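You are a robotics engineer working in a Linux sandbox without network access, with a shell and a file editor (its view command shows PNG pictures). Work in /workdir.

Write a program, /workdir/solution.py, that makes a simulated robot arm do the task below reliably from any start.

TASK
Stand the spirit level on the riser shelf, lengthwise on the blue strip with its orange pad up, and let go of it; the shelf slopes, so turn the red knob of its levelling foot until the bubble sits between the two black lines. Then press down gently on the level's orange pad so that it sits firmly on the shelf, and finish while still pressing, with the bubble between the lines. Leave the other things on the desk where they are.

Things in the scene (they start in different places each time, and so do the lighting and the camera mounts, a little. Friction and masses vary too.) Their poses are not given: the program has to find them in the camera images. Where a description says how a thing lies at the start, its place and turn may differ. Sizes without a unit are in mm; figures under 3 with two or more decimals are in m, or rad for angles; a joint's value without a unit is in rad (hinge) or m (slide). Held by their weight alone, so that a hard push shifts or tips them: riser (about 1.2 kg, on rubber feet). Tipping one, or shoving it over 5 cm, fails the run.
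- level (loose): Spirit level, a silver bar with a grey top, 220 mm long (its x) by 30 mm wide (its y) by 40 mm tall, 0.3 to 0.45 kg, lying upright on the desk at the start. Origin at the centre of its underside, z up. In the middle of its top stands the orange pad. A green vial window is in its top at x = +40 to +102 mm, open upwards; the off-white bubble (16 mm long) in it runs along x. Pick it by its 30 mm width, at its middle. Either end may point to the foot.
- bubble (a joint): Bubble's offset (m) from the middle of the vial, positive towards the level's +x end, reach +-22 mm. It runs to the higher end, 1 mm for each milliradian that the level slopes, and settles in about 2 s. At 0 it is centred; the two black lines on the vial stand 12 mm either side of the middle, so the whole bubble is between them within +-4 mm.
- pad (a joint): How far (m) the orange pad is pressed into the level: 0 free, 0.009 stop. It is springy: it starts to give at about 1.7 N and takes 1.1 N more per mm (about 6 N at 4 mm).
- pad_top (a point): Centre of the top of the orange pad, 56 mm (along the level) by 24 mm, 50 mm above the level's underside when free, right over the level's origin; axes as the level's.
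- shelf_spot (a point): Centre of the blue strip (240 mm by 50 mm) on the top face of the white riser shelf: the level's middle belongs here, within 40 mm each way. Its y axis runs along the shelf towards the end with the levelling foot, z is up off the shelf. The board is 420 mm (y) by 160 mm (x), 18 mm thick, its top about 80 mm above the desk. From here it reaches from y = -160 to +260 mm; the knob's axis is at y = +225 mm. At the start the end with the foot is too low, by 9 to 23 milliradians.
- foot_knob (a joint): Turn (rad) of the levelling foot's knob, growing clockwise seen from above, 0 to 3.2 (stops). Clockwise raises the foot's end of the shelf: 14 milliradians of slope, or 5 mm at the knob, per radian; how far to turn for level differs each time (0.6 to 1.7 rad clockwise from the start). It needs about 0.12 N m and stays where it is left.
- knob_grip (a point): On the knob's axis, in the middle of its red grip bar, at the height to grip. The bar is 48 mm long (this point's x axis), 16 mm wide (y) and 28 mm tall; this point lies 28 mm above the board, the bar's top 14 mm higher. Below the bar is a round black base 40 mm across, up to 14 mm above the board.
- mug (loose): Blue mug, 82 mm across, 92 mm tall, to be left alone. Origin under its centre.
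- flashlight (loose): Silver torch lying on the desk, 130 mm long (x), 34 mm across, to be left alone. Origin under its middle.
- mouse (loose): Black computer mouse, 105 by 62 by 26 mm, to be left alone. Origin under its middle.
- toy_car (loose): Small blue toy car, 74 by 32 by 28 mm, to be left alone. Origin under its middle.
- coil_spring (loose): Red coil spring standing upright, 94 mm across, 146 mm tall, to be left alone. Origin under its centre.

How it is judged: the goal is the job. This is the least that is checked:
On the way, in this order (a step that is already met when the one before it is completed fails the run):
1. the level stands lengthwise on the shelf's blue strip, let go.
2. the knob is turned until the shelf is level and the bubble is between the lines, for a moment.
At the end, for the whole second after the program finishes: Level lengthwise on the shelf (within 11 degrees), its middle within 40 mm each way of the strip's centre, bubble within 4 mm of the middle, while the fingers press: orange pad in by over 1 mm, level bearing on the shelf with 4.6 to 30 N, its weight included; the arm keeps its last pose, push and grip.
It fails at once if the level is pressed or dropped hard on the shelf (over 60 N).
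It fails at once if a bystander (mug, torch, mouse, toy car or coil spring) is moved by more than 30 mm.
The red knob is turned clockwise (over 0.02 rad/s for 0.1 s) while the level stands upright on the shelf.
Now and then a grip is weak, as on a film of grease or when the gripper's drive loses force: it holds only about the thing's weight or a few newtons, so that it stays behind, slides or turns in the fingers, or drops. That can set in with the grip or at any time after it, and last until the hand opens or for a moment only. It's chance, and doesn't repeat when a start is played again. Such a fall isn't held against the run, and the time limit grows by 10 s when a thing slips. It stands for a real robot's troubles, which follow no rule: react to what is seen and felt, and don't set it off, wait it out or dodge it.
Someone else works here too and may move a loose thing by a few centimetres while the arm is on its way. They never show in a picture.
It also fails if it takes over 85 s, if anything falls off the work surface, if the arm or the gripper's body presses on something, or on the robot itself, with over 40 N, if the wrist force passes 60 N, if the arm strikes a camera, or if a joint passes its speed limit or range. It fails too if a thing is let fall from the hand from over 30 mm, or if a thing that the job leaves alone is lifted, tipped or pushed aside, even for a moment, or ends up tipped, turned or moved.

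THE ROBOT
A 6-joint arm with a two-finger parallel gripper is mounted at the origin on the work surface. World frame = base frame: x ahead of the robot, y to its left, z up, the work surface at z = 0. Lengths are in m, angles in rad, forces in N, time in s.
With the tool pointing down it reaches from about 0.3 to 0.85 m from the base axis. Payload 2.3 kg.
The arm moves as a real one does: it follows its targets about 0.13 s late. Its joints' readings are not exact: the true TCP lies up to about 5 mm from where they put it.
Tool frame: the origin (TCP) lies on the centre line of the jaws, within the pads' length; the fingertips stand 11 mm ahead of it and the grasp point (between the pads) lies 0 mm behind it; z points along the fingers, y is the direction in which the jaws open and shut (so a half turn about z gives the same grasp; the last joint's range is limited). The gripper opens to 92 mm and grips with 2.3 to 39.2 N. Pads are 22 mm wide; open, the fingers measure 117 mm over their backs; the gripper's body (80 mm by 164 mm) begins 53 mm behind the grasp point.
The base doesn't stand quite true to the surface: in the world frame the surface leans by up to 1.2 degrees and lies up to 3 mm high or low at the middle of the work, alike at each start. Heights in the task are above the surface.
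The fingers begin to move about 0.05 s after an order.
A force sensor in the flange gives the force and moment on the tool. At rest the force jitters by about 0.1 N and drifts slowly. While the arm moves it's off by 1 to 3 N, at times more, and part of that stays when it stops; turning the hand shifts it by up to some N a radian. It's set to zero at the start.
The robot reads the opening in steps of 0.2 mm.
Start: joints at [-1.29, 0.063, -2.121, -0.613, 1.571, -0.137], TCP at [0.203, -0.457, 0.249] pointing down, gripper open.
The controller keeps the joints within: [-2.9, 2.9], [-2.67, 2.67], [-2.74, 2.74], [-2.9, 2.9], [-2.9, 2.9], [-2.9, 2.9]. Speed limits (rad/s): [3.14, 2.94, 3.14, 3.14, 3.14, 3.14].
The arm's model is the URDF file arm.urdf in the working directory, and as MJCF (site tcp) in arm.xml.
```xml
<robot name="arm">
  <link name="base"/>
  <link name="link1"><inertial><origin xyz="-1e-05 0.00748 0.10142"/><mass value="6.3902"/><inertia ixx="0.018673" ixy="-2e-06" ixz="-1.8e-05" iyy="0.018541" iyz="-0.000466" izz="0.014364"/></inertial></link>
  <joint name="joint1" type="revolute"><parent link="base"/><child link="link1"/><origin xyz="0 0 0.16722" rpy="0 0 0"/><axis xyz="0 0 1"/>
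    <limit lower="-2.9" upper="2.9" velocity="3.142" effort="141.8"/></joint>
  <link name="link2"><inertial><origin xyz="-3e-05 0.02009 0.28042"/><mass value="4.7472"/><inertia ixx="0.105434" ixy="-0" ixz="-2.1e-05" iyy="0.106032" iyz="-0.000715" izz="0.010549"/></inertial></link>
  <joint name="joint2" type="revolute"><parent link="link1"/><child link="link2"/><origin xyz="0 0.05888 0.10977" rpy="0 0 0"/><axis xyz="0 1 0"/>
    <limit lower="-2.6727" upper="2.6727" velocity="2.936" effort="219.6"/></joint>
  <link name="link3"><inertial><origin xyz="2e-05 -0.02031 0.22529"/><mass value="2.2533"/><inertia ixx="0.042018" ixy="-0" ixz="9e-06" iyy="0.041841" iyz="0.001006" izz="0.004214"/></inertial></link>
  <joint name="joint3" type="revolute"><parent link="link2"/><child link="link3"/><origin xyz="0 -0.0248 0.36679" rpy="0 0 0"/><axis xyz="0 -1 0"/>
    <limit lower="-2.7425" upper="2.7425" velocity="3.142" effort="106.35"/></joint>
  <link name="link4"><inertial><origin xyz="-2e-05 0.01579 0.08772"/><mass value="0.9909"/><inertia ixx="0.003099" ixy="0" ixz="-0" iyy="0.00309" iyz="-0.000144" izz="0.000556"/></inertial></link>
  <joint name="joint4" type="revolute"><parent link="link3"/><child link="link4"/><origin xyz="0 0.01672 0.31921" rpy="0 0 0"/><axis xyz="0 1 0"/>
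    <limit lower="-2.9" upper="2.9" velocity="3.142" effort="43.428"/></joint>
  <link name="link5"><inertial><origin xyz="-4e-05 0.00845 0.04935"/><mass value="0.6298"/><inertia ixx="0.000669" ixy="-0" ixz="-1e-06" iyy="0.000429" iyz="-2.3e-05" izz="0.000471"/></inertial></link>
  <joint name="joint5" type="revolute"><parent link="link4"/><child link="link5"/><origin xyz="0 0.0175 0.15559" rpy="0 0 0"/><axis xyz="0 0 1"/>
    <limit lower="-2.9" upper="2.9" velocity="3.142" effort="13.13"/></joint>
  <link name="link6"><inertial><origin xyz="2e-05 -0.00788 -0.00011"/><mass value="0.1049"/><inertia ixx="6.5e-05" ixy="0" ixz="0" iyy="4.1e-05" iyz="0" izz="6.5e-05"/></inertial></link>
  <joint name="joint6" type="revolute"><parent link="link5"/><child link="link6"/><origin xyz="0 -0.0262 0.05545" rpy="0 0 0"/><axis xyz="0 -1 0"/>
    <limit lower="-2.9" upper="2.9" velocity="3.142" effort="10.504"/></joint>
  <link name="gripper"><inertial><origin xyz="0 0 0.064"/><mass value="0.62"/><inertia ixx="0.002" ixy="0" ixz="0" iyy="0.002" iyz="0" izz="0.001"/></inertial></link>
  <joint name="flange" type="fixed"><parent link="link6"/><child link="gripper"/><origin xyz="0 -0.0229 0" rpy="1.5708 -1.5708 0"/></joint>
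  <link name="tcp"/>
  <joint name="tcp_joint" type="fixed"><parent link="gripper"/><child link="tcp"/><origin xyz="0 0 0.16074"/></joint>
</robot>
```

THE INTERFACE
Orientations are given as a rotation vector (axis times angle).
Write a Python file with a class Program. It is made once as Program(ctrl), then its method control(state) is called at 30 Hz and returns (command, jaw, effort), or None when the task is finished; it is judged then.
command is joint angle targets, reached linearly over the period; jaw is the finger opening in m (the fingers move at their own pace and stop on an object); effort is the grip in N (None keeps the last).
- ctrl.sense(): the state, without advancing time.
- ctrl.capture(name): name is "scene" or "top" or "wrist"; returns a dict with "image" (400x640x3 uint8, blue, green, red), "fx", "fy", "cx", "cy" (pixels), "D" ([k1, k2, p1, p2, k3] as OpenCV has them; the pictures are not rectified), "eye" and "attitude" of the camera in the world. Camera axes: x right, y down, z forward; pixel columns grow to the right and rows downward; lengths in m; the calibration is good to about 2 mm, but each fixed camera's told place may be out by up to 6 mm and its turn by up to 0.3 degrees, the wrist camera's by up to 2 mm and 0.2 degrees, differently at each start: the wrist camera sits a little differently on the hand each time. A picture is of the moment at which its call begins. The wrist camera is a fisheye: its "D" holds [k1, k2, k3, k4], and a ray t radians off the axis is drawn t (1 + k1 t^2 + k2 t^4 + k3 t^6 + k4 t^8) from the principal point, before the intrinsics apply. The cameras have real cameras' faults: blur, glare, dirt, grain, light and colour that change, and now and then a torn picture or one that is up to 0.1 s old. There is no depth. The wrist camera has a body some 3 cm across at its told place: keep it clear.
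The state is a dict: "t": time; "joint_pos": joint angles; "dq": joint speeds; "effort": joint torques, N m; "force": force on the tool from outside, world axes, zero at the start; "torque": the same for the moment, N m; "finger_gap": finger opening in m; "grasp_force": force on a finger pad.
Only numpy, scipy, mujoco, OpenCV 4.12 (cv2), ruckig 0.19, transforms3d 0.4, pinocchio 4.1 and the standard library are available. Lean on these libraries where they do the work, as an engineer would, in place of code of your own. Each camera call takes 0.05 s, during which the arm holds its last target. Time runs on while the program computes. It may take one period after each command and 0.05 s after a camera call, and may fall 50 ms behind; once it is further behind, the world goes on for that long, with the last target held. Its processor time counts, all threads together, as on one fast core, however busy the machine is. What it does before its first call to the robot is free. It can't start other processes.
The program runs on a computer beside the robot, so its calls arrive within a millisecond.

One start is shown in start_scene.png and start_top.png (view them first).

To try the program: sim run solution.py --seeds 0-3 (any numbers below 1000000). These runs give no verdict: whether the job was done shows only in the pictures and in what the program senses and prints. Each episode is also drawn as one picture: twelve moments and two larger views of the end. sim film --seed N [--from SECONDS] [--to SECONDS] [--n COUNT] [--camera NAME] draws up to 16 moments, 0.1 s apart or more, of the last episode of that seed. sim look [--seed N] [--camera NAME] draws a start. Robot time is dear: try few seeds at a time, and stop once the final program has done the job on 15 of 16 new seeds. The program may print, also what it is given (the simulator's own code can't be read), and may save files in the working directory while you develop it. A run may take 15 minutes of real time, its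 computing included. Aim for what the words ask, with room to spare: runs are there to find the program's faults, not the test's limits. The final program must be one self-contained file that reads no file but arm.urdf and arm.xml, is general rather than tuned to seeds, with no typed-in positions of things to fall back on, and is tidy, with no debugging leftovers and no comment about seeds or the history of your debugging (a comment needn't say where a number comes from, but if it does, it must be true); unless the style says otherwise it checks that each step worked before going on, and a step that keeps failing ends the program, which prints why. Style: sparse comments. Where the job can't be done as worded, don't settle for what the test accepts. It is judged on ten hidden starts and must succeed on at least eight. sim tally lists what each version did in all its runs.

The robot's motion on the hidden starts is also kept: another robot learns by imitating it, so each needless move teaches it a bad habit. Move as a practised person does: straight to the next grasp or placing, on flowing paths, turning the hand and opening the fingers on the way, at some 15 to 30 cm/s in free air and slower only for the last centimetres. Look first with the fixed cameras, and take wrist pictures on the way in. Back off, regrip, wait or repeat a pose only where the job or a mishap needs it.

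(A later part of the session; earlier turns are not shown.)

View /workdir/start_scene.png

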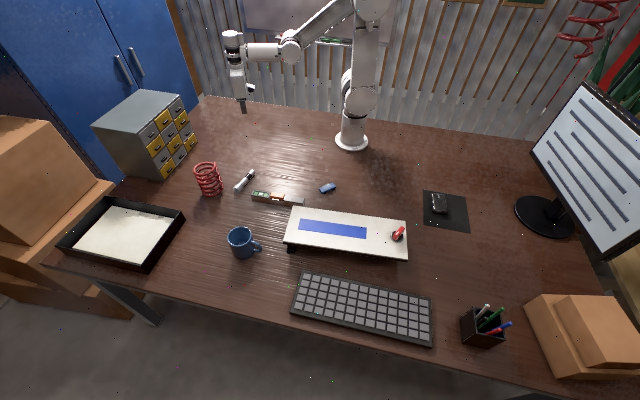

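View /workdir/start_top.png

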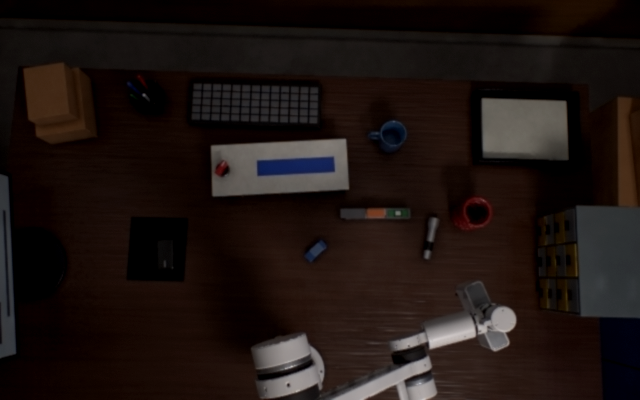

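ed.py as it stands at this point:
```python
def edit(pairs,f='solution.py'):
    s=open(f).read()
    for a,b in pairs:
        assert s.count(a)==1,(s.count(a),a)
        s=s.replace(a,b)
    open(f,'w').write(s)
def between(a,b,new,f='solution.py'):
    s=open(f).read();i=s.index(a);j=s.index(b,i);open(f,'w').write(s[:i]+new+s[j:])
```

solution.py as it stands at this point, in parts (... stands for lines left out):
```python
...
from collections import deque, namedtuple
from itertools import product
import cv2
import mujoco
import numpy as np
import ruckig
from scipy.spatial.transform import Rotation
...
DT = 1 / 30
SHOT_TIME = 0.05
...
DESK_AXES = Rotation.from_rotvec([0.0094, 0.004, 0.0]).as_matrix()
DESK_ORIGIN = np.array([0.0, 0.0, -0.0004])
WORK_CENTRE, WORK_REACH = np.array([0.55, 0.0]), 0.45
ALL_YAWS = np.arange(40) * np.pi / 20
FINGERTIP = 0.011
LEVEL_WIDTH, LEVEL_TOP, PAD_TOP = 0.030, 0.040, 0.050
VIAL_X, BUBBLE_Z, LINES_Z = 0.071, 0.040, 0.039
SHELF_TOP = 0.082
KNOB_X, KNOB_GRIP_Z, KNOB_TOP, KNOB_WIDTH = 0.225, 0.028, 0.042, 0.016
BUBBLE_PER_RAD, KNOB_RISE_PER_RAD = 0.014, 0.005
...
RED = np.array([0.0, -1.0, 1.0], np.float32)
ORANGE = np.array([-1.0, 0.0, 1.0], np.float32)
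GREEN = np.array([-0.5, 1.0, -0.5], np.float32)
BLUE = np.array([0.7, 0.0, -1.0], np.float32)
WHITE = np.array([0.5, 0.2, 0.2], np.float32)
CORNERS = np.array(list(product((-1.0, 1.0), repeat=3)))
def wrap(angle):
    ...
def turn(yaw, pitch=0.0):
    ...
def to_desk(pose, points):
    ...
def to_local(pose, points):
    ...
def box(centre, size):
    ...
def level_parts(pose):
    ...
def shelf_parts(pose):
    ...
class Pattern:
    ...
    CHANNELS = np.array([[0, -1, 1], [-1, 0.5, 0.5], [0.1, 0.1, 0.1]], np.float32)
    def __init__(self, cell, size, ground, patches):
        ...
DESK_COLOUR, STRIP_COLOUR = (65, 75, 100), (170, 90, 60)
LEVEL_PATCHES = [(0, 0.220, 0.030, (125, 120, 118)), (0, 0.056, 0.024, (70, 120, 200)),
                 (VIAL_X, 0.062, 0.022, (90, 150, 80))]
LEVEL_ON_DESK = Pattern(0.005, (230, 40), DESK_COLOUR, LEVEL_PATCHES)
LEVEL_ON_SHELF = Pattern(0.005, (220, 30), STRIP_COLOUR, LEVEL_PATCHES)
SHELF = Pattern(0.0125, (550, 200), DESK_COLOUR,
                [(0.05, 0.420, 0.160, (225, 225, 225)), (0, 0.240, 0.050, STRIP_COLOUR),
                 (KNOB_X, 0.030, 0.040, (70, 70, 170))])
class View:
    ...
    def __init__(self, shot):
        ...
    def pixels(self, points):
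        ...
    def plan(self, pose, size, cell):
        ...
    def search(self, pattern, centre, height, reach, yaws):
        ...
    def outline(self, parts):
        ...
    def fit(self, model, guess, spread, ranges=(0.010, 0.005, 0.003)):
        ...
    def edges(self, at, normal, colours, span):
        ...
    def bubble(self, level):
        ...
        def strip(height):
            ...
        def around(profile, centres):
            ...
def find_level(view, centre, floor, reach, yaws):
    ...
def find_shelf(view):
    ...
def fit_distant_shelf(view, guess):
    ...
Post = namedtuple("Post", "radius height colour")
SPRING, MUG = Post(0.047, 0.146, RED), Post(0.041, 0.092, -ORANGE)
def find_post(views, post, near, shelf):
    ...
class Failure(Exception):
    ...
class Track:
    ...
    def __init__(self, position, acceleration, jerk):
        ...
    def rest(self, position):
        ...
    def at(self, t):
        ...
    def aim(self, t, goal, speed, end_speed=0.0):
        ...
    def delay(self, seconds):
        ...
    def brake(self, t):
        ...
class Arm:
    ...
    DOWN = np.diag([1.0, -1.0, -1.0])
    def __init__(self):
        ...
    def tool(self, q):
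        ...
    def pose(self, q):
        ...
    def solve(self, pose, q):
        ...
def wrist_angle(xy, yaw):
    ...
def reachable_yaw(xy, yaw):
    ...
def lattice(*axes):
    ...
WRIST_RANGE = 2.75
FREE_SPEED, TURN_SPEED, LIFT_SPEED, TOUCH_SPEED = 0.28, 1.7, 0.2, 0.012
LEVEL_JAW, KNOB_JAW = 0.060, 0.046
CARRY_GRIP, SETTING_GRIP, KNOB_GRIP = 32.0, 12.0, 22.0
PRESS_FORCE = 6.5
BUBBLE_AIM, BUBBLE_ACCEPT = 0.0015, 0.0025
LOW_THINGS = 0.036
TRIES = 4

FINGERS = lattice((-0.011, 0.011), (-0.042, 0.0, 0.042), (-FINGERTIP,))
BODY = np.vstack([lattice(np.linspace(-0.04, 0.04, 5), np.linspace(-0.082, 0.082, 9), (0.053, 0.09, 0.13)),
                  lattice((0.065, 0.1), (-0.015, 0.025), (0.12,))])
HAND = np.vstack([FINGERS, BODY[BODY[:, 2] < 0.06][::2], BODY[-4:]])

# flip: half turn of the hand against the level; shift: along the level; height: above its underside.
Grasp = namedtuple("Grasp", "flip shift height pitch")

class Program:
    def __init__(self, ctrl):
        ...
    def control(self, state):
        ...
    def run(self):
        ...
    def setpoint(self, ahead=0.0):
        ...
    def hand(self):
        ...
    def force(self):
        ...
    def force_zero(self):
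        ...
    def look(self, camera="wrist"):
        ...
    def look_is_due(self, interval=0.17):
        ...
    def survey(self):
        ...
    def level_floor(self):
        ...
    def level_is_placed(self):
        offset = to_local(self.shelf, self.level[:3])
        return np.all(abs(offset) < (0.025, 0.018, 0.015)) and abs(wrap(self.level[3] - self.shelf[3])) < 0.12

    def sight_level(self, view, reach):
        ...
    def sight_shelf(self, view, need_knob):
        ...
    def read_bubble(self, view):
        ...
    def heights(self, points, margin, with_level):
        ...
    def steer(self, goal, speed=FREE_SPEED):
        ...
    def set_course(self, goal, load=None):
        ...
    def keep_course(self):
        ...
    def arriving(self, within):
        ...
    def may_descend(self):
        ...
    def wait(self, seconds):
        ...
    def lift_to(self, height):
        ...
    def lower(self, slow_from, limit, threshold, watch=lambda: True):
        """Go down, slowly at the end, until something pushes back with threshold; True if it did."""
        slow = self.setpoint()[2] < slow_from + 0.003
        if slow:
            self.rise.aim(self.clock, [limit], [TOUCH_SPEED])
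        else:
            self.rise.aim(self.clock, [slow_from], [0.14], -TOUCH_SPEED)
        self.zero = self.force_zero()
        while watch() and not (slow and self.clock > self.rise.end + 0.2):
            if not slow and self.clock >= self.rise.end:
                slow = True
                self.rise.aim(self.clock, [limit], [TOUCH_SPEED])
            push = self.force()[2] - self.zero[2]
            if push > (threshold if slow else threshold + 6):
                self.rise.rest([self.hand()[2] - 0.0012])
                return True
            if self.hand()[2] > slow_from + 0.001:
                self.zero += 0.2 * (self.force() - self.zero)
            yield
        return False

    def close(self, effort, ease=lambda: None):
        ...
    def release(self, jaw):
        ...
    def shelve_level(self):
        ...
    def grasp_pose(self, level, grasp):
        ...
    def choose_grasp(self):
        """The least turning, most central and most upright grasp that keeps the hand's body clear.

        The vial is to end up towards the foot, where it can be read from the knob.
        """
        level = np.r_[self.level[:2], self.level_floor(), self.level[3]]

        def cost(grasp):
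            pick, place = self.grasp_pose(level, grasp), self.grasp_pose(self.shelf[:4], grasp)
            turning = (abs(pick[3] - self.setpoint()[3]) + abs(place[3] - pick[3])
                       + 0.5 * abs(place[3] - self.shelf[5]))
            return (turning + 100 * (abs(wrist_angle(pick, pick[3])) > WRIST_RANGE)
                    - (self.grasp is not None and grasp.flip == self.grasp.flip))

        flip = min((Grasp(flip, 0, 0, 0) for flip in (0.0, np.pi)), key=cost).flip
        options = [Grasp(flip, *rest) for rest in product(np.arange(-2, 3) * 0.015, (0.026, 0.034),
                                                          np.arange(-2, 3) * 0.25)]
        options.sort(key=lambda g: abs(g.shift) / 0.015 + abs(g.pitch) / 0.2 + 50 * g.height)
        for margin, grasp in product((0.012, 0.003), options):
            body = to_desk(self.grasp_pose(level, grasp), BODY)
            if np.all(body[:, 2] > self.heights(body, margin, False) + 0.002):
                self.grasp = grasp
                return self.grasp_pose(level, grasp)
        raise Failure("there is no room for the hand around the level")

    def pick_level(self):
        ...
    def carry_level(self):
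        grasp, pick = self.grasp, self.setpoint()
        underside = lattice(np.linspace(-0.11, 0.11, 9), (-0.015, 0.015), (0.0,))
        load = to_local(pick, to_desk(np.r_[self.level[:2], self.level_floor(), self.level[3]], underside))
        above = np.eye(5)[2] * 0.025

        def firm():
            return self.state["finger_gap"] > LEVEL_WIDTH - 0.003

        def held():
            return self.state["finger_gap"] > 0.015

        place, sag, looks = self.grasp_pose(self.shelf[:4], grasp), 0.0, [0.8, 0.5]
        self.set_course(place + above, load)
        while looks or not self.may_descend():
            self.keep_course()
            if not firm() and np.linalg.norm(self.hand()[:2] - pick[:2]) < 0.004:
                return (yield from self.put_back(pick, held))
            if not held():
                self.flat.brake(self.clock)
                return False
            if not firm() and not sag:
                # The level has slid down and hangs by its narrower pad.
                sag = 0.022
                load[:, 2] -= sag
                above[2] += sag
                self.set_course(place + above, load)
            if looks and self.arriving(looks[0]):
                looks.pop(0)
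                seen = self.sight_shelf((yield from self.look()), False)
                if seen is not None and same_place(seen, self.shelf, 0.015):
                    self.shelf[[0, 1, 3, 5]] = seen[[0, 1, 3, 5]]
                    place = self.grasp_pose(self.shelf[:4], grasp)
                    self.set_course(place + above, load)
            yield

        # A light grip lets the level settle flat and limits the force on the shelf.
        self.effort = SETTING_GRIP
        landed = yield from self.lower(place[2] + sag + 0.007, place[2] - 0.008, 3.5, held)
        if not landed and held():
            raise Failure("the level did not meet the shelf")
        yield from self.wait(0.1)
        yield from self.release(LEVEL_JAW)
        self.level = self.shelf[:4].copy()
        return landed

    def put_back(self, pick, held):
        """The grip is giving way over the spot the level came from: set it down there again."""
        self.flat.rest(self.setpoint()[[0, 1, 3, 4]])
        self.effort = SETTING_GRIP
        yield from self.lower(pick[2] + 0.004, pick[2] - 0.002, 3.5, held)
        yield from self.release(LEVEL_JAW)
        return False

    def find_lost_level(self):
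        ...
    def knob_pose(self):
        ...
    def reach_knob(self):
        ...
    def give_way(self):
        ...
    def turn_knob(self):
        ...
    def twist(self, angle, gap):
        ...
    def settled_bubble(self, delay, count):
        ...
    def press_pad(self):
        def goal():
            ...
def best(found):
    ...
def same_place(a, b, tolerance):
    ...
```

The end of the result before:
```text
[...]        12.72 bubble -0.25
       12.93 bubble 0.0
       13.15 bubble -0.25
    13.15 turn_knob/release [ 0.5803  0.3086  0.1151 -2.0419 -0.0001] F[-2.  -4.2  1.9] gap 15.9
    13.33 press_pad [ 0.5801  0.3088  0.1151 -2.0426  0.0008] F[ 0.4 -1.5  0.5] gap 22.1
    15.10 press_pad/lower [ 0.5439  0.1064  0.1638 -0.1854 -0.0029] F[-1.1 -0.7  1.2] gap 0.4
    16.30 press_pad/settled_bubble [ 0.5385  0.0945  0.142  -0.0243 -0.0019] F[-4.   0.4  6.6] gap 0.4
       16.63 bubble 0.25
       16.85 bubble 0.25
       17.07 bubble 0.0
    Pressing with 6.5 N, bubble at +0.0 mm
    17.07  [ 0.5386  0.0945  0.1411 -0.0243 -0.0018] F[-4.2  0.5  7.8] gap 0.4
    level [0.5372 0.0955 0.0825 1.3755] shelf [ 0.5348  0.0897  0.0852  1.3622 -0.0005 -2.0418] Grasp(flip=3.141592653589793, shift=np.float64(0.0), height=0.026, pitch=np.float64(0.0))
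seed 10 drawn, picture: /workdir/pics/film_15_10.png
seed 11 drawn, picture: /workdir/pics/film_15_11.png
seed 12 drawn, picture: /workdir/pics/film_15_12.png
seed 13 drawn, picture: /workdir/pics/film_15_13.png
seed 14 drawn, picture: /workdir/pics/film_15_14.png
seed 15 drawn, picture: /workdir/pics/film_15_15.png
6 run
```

```bash
cd /workdir; cat > t4.py <<'E'
import pickle,glob
from solution import *
np.set_printoptions(precision=4,suppress=True,linewidth=200)
pics,log=pickle.load(open('d/r_1799223272.768.pkl','rb'))
vs=[View(p[3]) for p in pics]
L=find_level(vs[0],WORK_CENTRE,0,.45,ALL_YAWS)[1];S=pics[-1][5]
for v,p in zip(vs,pics):
    s,l=find_level(v,L,0,.05,[L[3]]);c=find_post([v],SPRING,L,S);print(p[:3],s,l,c,None if c is None else to_local(l,np.r_[c,0]))
c=find_post(vs[:2],SPRING,L,S);print(c,to_local(L,np.r_[c,0]))
ims=[]
for v in vs[:3]+vs[-1:]:
    row=[]
    for z in (0.,.04,.146):
        im=v.plan(np.r_[L[:2],z,L[3]],(450,450),.001).astype(np.uint8)
        q=to_local(L,np.r_[c,0])[:2]*1000+225;cv2.circle(im,tuple(q.astype(int).tolist()),47,(0,255,255));cv2.rectangle(im,(185,143),(265,307),(255,255,0));row.append(im[::-1])
    ims.append(np.hstack(row))
cv2.imwrite('m.png',np.vstack(ims))
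# hand shape
pics,log=pickle.load(open(glob.glob('d/q_*')[0],'rb'));A=Arm();o=[]
for tag,n,st,c in pics:
    if n=='wrist':continue
    v=View(c);H=A.pose(st['joint_pos']);im=cv2.resize(c['image'],None,fx=8,fy=8,interpolation=cv2.INTER_CUBIC)
    P=(v.pixels(to_desk(H,box((0,0,.0915),(.08,.164,.077))))*8+3.5).astype(int)
    for a in range(8):
        for b in(1,2,4): cv2.line(im,tuple(P[a].tolist()),tuple(P[a^b].tolist()),(0,255,255))
    m=P.mean(0).astype(int);o.append(cv2.getRectSubPix(im,(480,600),(float(m[0]),float(m[1]))))
cv2.imwrite('m2.png',np.hstack(o))
E
python t4.py
```

View /workdir/m.png

View /workdir/m2.png

View /workdir/pics/film_15_10.png

```text
(0.0333, 'top', 'survey') 0.7610312365492184 [ 0.5458 -0.4022  0.      2.3783] [ 0.4859 -0.4872] [-0.0154  0.1028 -0.    ]
(0.1167, 'scene', 'survey') 0.7575270167712508 [ 0.5446 -0.4105 -0.      2.3236] [ 0.4959 -0.4972] [-0.0299  0.0948  0.    ]
(0.2, 'wrist', 'survey') 0.6229685627180954 [ 0.5459 -0.4081 -0.0001  2.3487] [ 0.4859 -0.5022] [-0.0249  0.1088  0.0001]
(1.3083, 'scene', 'shelve_level/pick_level') 0.7548887287748272 [ 0.5445 -0.4106 -0.      2.3213] [ 0.4959 -0.4972] [-0.0302  0.0946  0.    ]
(1.5917, 'scene', 'shelve_level/pick_level') 0.7564451615015666 [ 0.5446 -0.4105 -0.      2.3228] [ 0.4959 -0.4972] [-0.03    0.0948  0.    ]
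(1.875, 'wrist', 'shelve_level/pick_level') 0.633632064362367 [ 0.5453 -0.4061 -0.0001  2.3753] [ 0.4909 -0.4972] [-0.024   0.1034  0.0001]
[ 0.4909 -0.4972] [-0.0258  0.1067 -0.    ]
```

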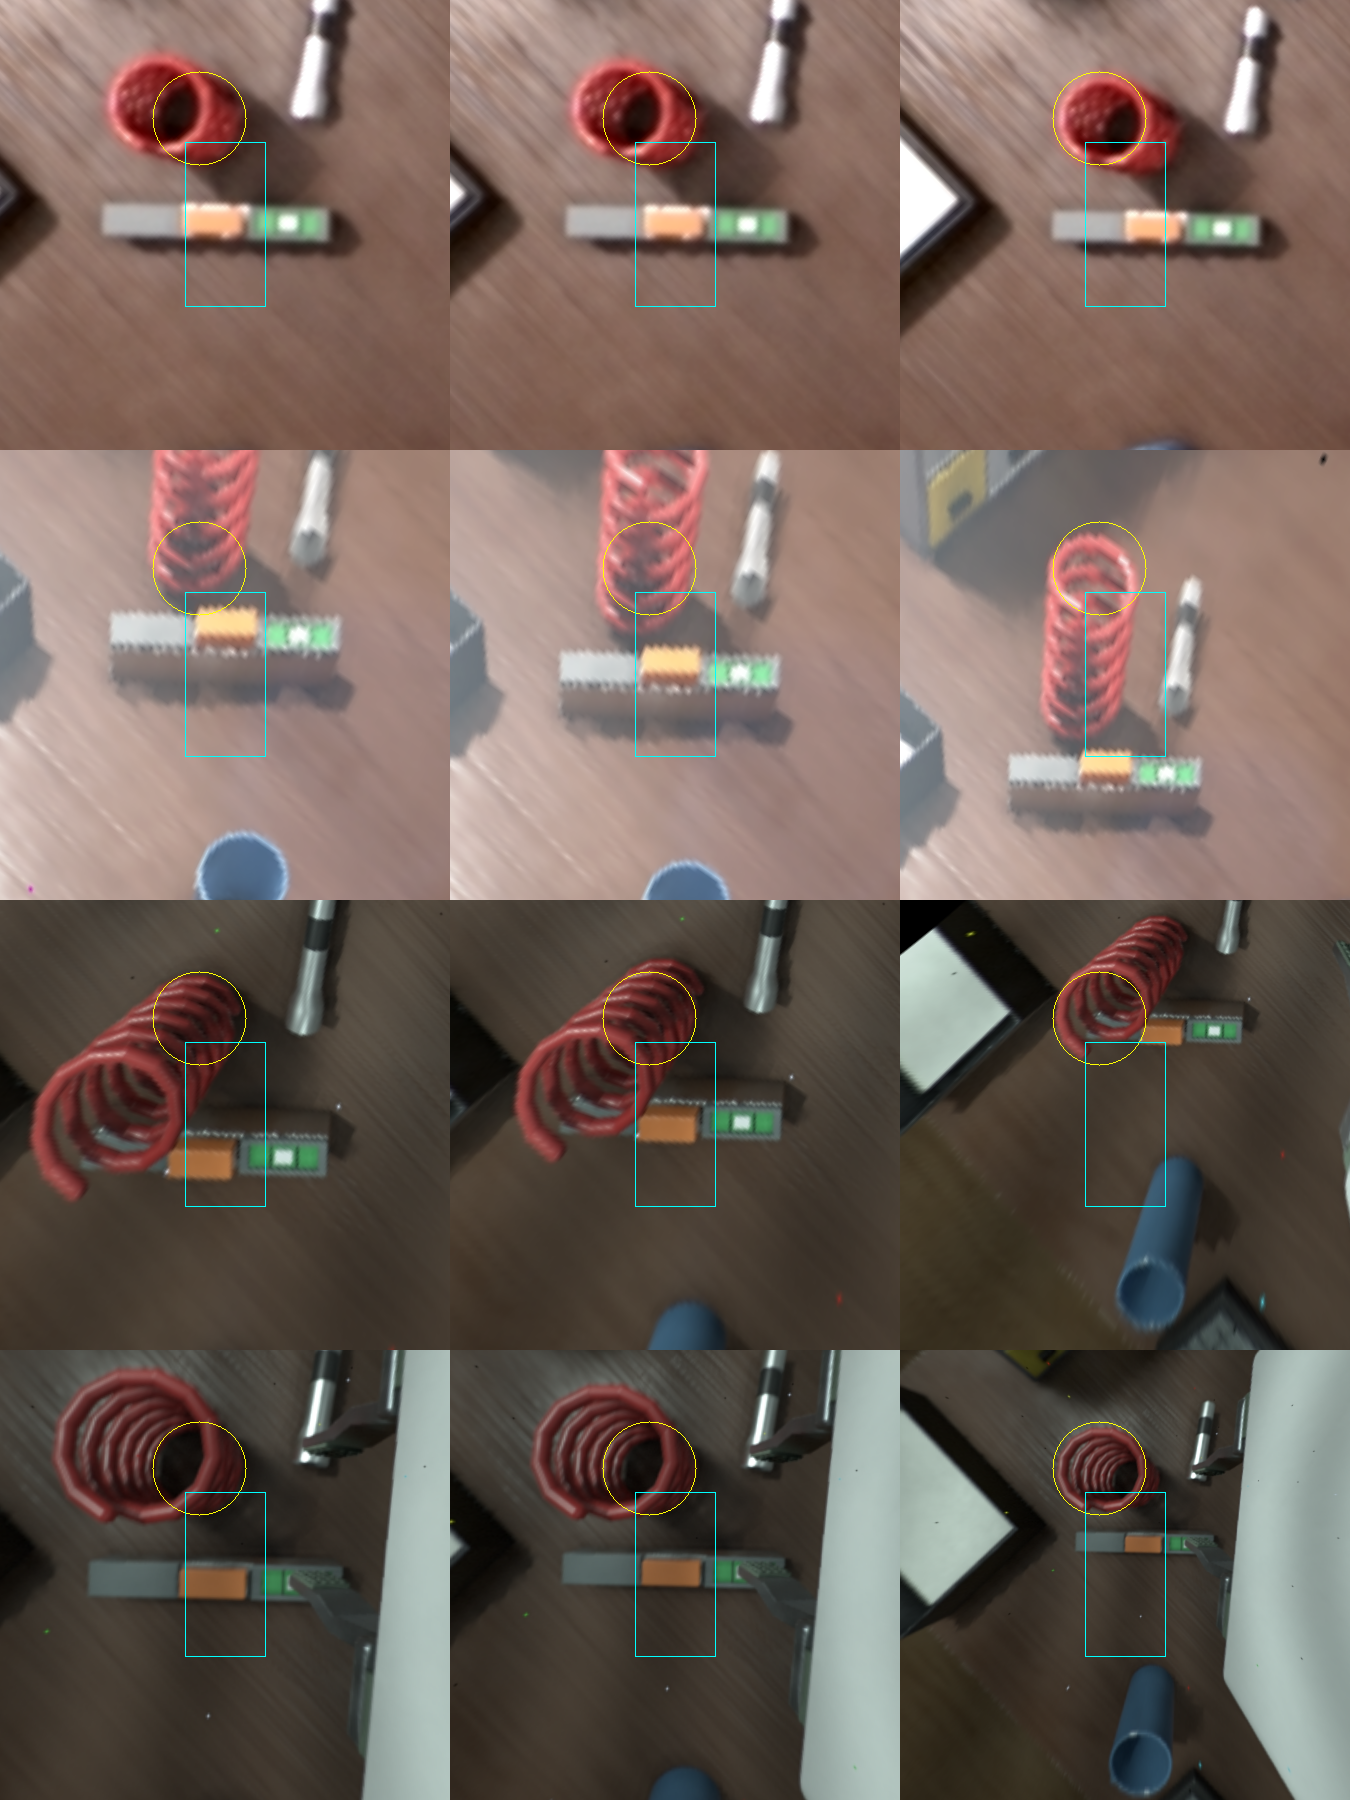

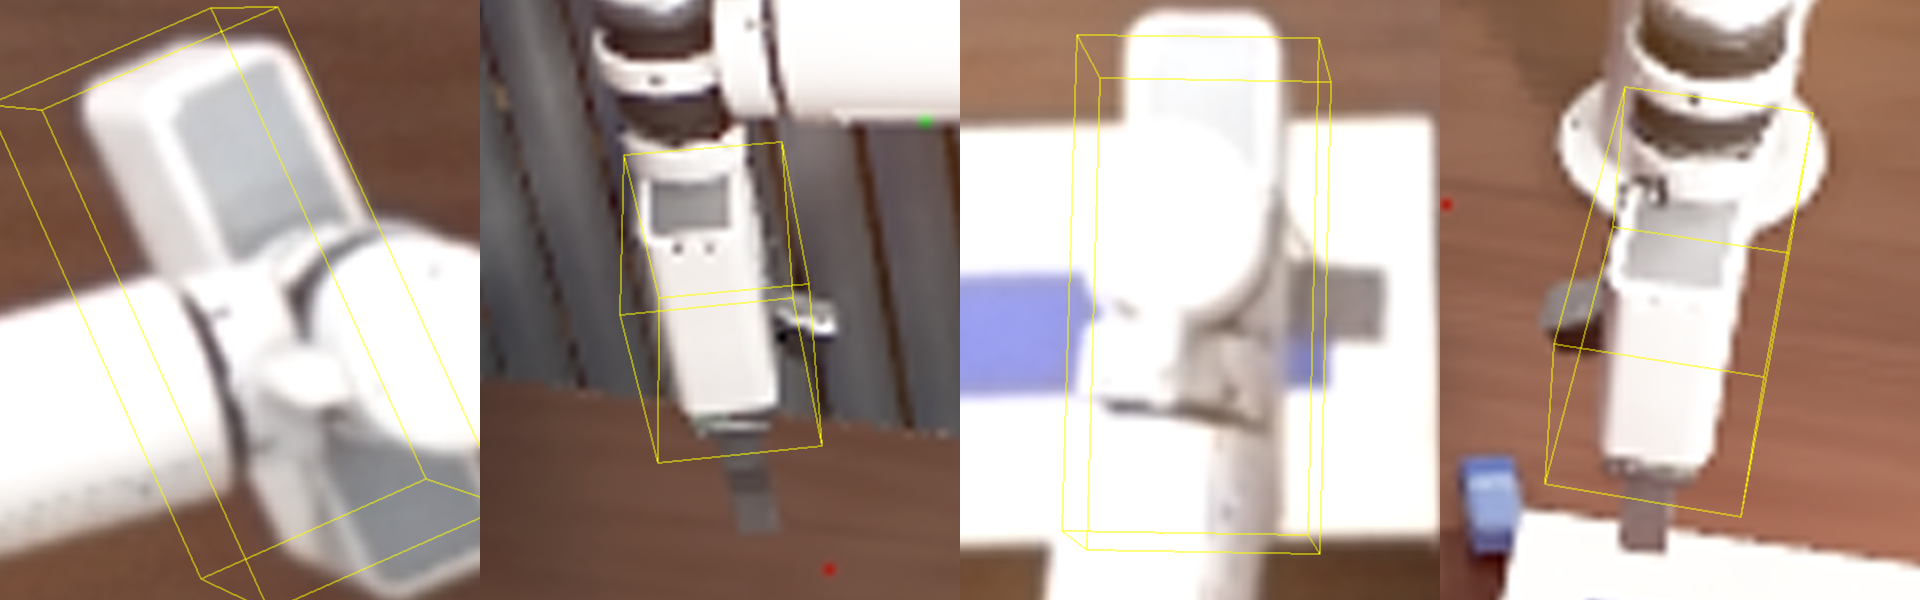

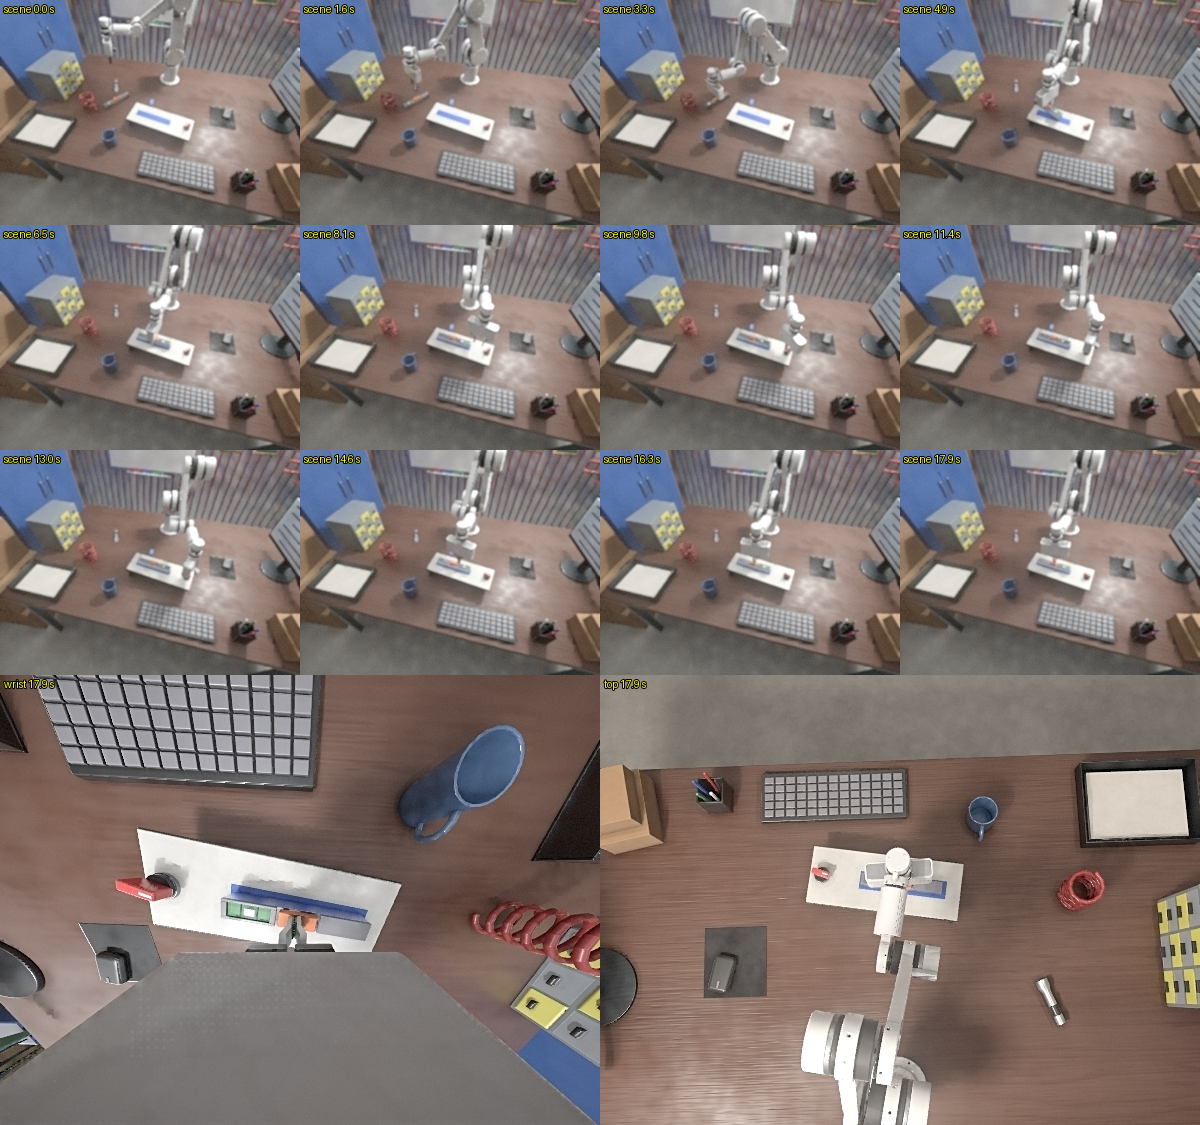

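```bash
cd /workdir; python - <<'E'
from ed import *
between("BODY = np.vstack","# flip:","""HOUSING = lattice((-0.028, 0.0, 0.028), np.linspace(-0.082, 0.082, 9), (0.053, 0.09, 0.13))
COLLAR = lattice((-0.04, 0.04), (-0.03, 0.0, 0.03), (0.053, 0.13))
CAMERA = lattice((0.065, 0.1), (-0.015, 0.025), (0.12,))
BODY = np.vstack([HOUSING, COLLAR, CAMERA])
HAND = np.vstack([FINGERS, BODY[BODY[:, 2] < 0.06], CAMERA])

""")
edit([("np.arange(-2, 3) * 0.25)]","np.arange(-3, 4) * 0.2)]"),
("product((0.012, 0.003), options)","product((0.018, 0.01, 0.003), options)"),
("""        self.effort = SETTING_GRIP
        landed""","""        self.effort = SETTING_GRIP + 400 * abs(grasp.shift)
        landed"""),
("""                self.zero += 0.2 * (self.force() - self.zero)
            yield
""","""                self.zero += 0.2 * (self.force() - self.zero)
            yield
        self.rise.brake(self.clock)
"""),
("(0.025, 0.018, 0.015)) and abs(wrap(self.level[3] - self.shelf[3])) < 0.12","(0.025, 0.014, 0.015)) and abs(wrap(self.level[3] - self.shelf[3])) < 0.11"),
])
E
cat > go.sh <<'E'
cat solution.py devtail.py > dev.py; sim run dev.py --seeds $1 > last.txt; cat last.txt >> all.txt; grep -E "^seed .*: |peaks|d/r_|Press|Stopped|Error|Trace|lost|put_back|^    level" last.txt
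E
sh go.sh 12,16-22
```

```text
seed 12: ran (19.58 s, 0.27 s of it while the program computed)
  peaks (forces smoothed over 0.04 s; joint_speed as a share of its limit): {'wrist_N': 8.15, 'joint_speed': 0.76}
    d/r_1799223420.040.pkl
    Pressing with 6.6 N, bubble at +0.0 mm
    level [0.4675 0.1317 0.0826 1.4296] shelf [ 0.4645  0.1297  0.0851  1.4197  0.0024 -1.8059] Grasp(flip=3.141592653589793, shift=np.float64(0.03), height=0.026, pitch=np.float64(-0.6000000000000001))
seed 16: ran (19.19 s, 0.28 s of it while the program computed)
  peaks (forces smoothed over 0.04 s; joint_speed as a share of its limit): {'wrist_N': 11.97, 'joint_speed': 0.75}; upsets: ['level was moved 20 mm at 1.8 s']
    d/r_1799223419.874.pkl
    Pressing with 6.7 N, bubble at +1.0 mm
    level [0.4665 0.1131 0.0825 1.5237] shelf [ 0.4648  0.1129  0.0857  1.4973  0.0028 -2.139 ] Grasp(flip=3.141592653589793, shift=np.float64(0.0), height=0.026, pitch=np.float64(0.0))
seed 17: ran (22.51 s, 0.28 s of it while the program computed)
  peaks (forces smoothed over 0.04 s; joint_speed as a share of its limit): {'wrist_N': 9.9, 'joint_speed': 0.74}
    d/r_1799223419.874.pkl
    Stopped: the bubble can't be read
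    level [0.6242 0.0568 0.083  1.5138] shelf [ 0.6228  0.0535  0.0868  1.5001  0.0043 -1.7679] Grasp(flip=0.0, shift=np.float64(0.0), height=0.026, pitch=np.float64(0.0))
seed 18: ran (20.91 s, 0.33 s of it while the program computed)
  peaks (forces smoothed over 0.04 s; joint_speed as a share of its limit): {'wrist_N': 10.46, 'joint_speed': 0.95}; upsets: ['level was moved 35 mm at 2.0 s']
    d/r_1799223419.701.pkl
    Pressing with 6.7 N, bubble at +0.5 mm
    level [0.4789 0.1439 0.0821 1.3906] shelf [ 0.4762  0.1435  0.0858  1.3765  0.0042 -2.0274] Grasp(flip=3.141592653589793, shift=np.float64(0.015), height=0.026, pitch=np.float64(-0.6000000000000001))
seed 19: ran (18.51 s, 0.39 s of it while the program computed)
  peaks (forces smoothed over 0.04 s; joint_speed as a share of its limit): {'wrist_N': 6.95, 'joint_speed': 0.74}
    d/r_1799223463.004.pkl
    Pressing with 6.0 N, bubble at +0.8 mm
    level [0.5625 0.0014 0.082  1.3829] shelf [ 0.5596 -0.0047  0.0848  1.367   0.0025 -2.1114] Grasp(flip=3.141592653589793, shift=np.float64(0.0), height=0.026, pitch=np.float64(0.0))
seed 20: ran (19.12 s, 0.42 s of it while the program computed)
  peaks (forces smoothed over 0.04 s; joint_speed as a share of its limit): {'wrist_N': 9.5, 'joint_speed': 0.76}; upsets: ['level was moved 26 mm at 1.6 s']
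    d/r_1799223466.503.pkl
    Pressing with 6.6 N, bubble at +0.8 mm
    level [0.503  0.0737 0.0824 1.5914] shelf [ 0.4994  0.0756  0.0851  1.5727  0.0018 -1.7741] Grasp(flip=3.141592653589793, shift=np.float64(0.0), height=0.026, pitch=np.float64(0.0))
seed 21: ran (17.82 s, 0.32 s of it while the program computed)
  peaks (forces smoothed over 0.04 s; joint_speed as a share of its limit): {'wrist_N': 8.1, 'joint_speed': 0.8}
    d/r_1799223468.616.pkl
    Pressing with 6.7 N, bubble at +0.5 mm
    level [0.6141 0.0285 0.0822 1.3977] shelf [ 0.6109  0.0254  0.086   1.3832  0.0039 -1.8155] Grasp(flip=3.141592653589793, shift=np.float64(0.0), height=0.026, pitch=np.float64(0.0))
seed 22: ran (21.07 s, 0.35 s of it while the program computed)
  peaks (forces smoothed over 0.04 s; joint_speed as a share of its limit): {'wrist_N': 8.14, 'joint_speed': 0.74}
    d/r_1799223480.056.pkl
    Pressing with 6.4 N, bubble at -1.2 mm
    level [0.5791 0.0868 0.0805 1.6491] shelf [ 0.5799  0.0844  0.0842  1.6322  0.0058 -1.814 ] Grasp(flip=0.0, shift=np.float64(0.0), height=0.026, pitch=np.float64(0.0))
seed 12 drawn, picture: /workdir/pics/film_23_12.png
seed 16 drawn, picture: /workdir/pics/film_23_16.png
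seed 17 drawn, picture: /workdir/pics/film_23_17.png
seed 18 drawn, picture: /workdir/pics/film_23_18.png
seed 19 drawn, picture: /workdir/pics/film_23_19.png
seed 20 drawn, picture: /workdir/pics/film_23_20.png
seed 21 drawn, picture: /workdir/pics/film_23_21.png
seed 22 drawn, picture: /workdir/pics/film_23_22.png
```

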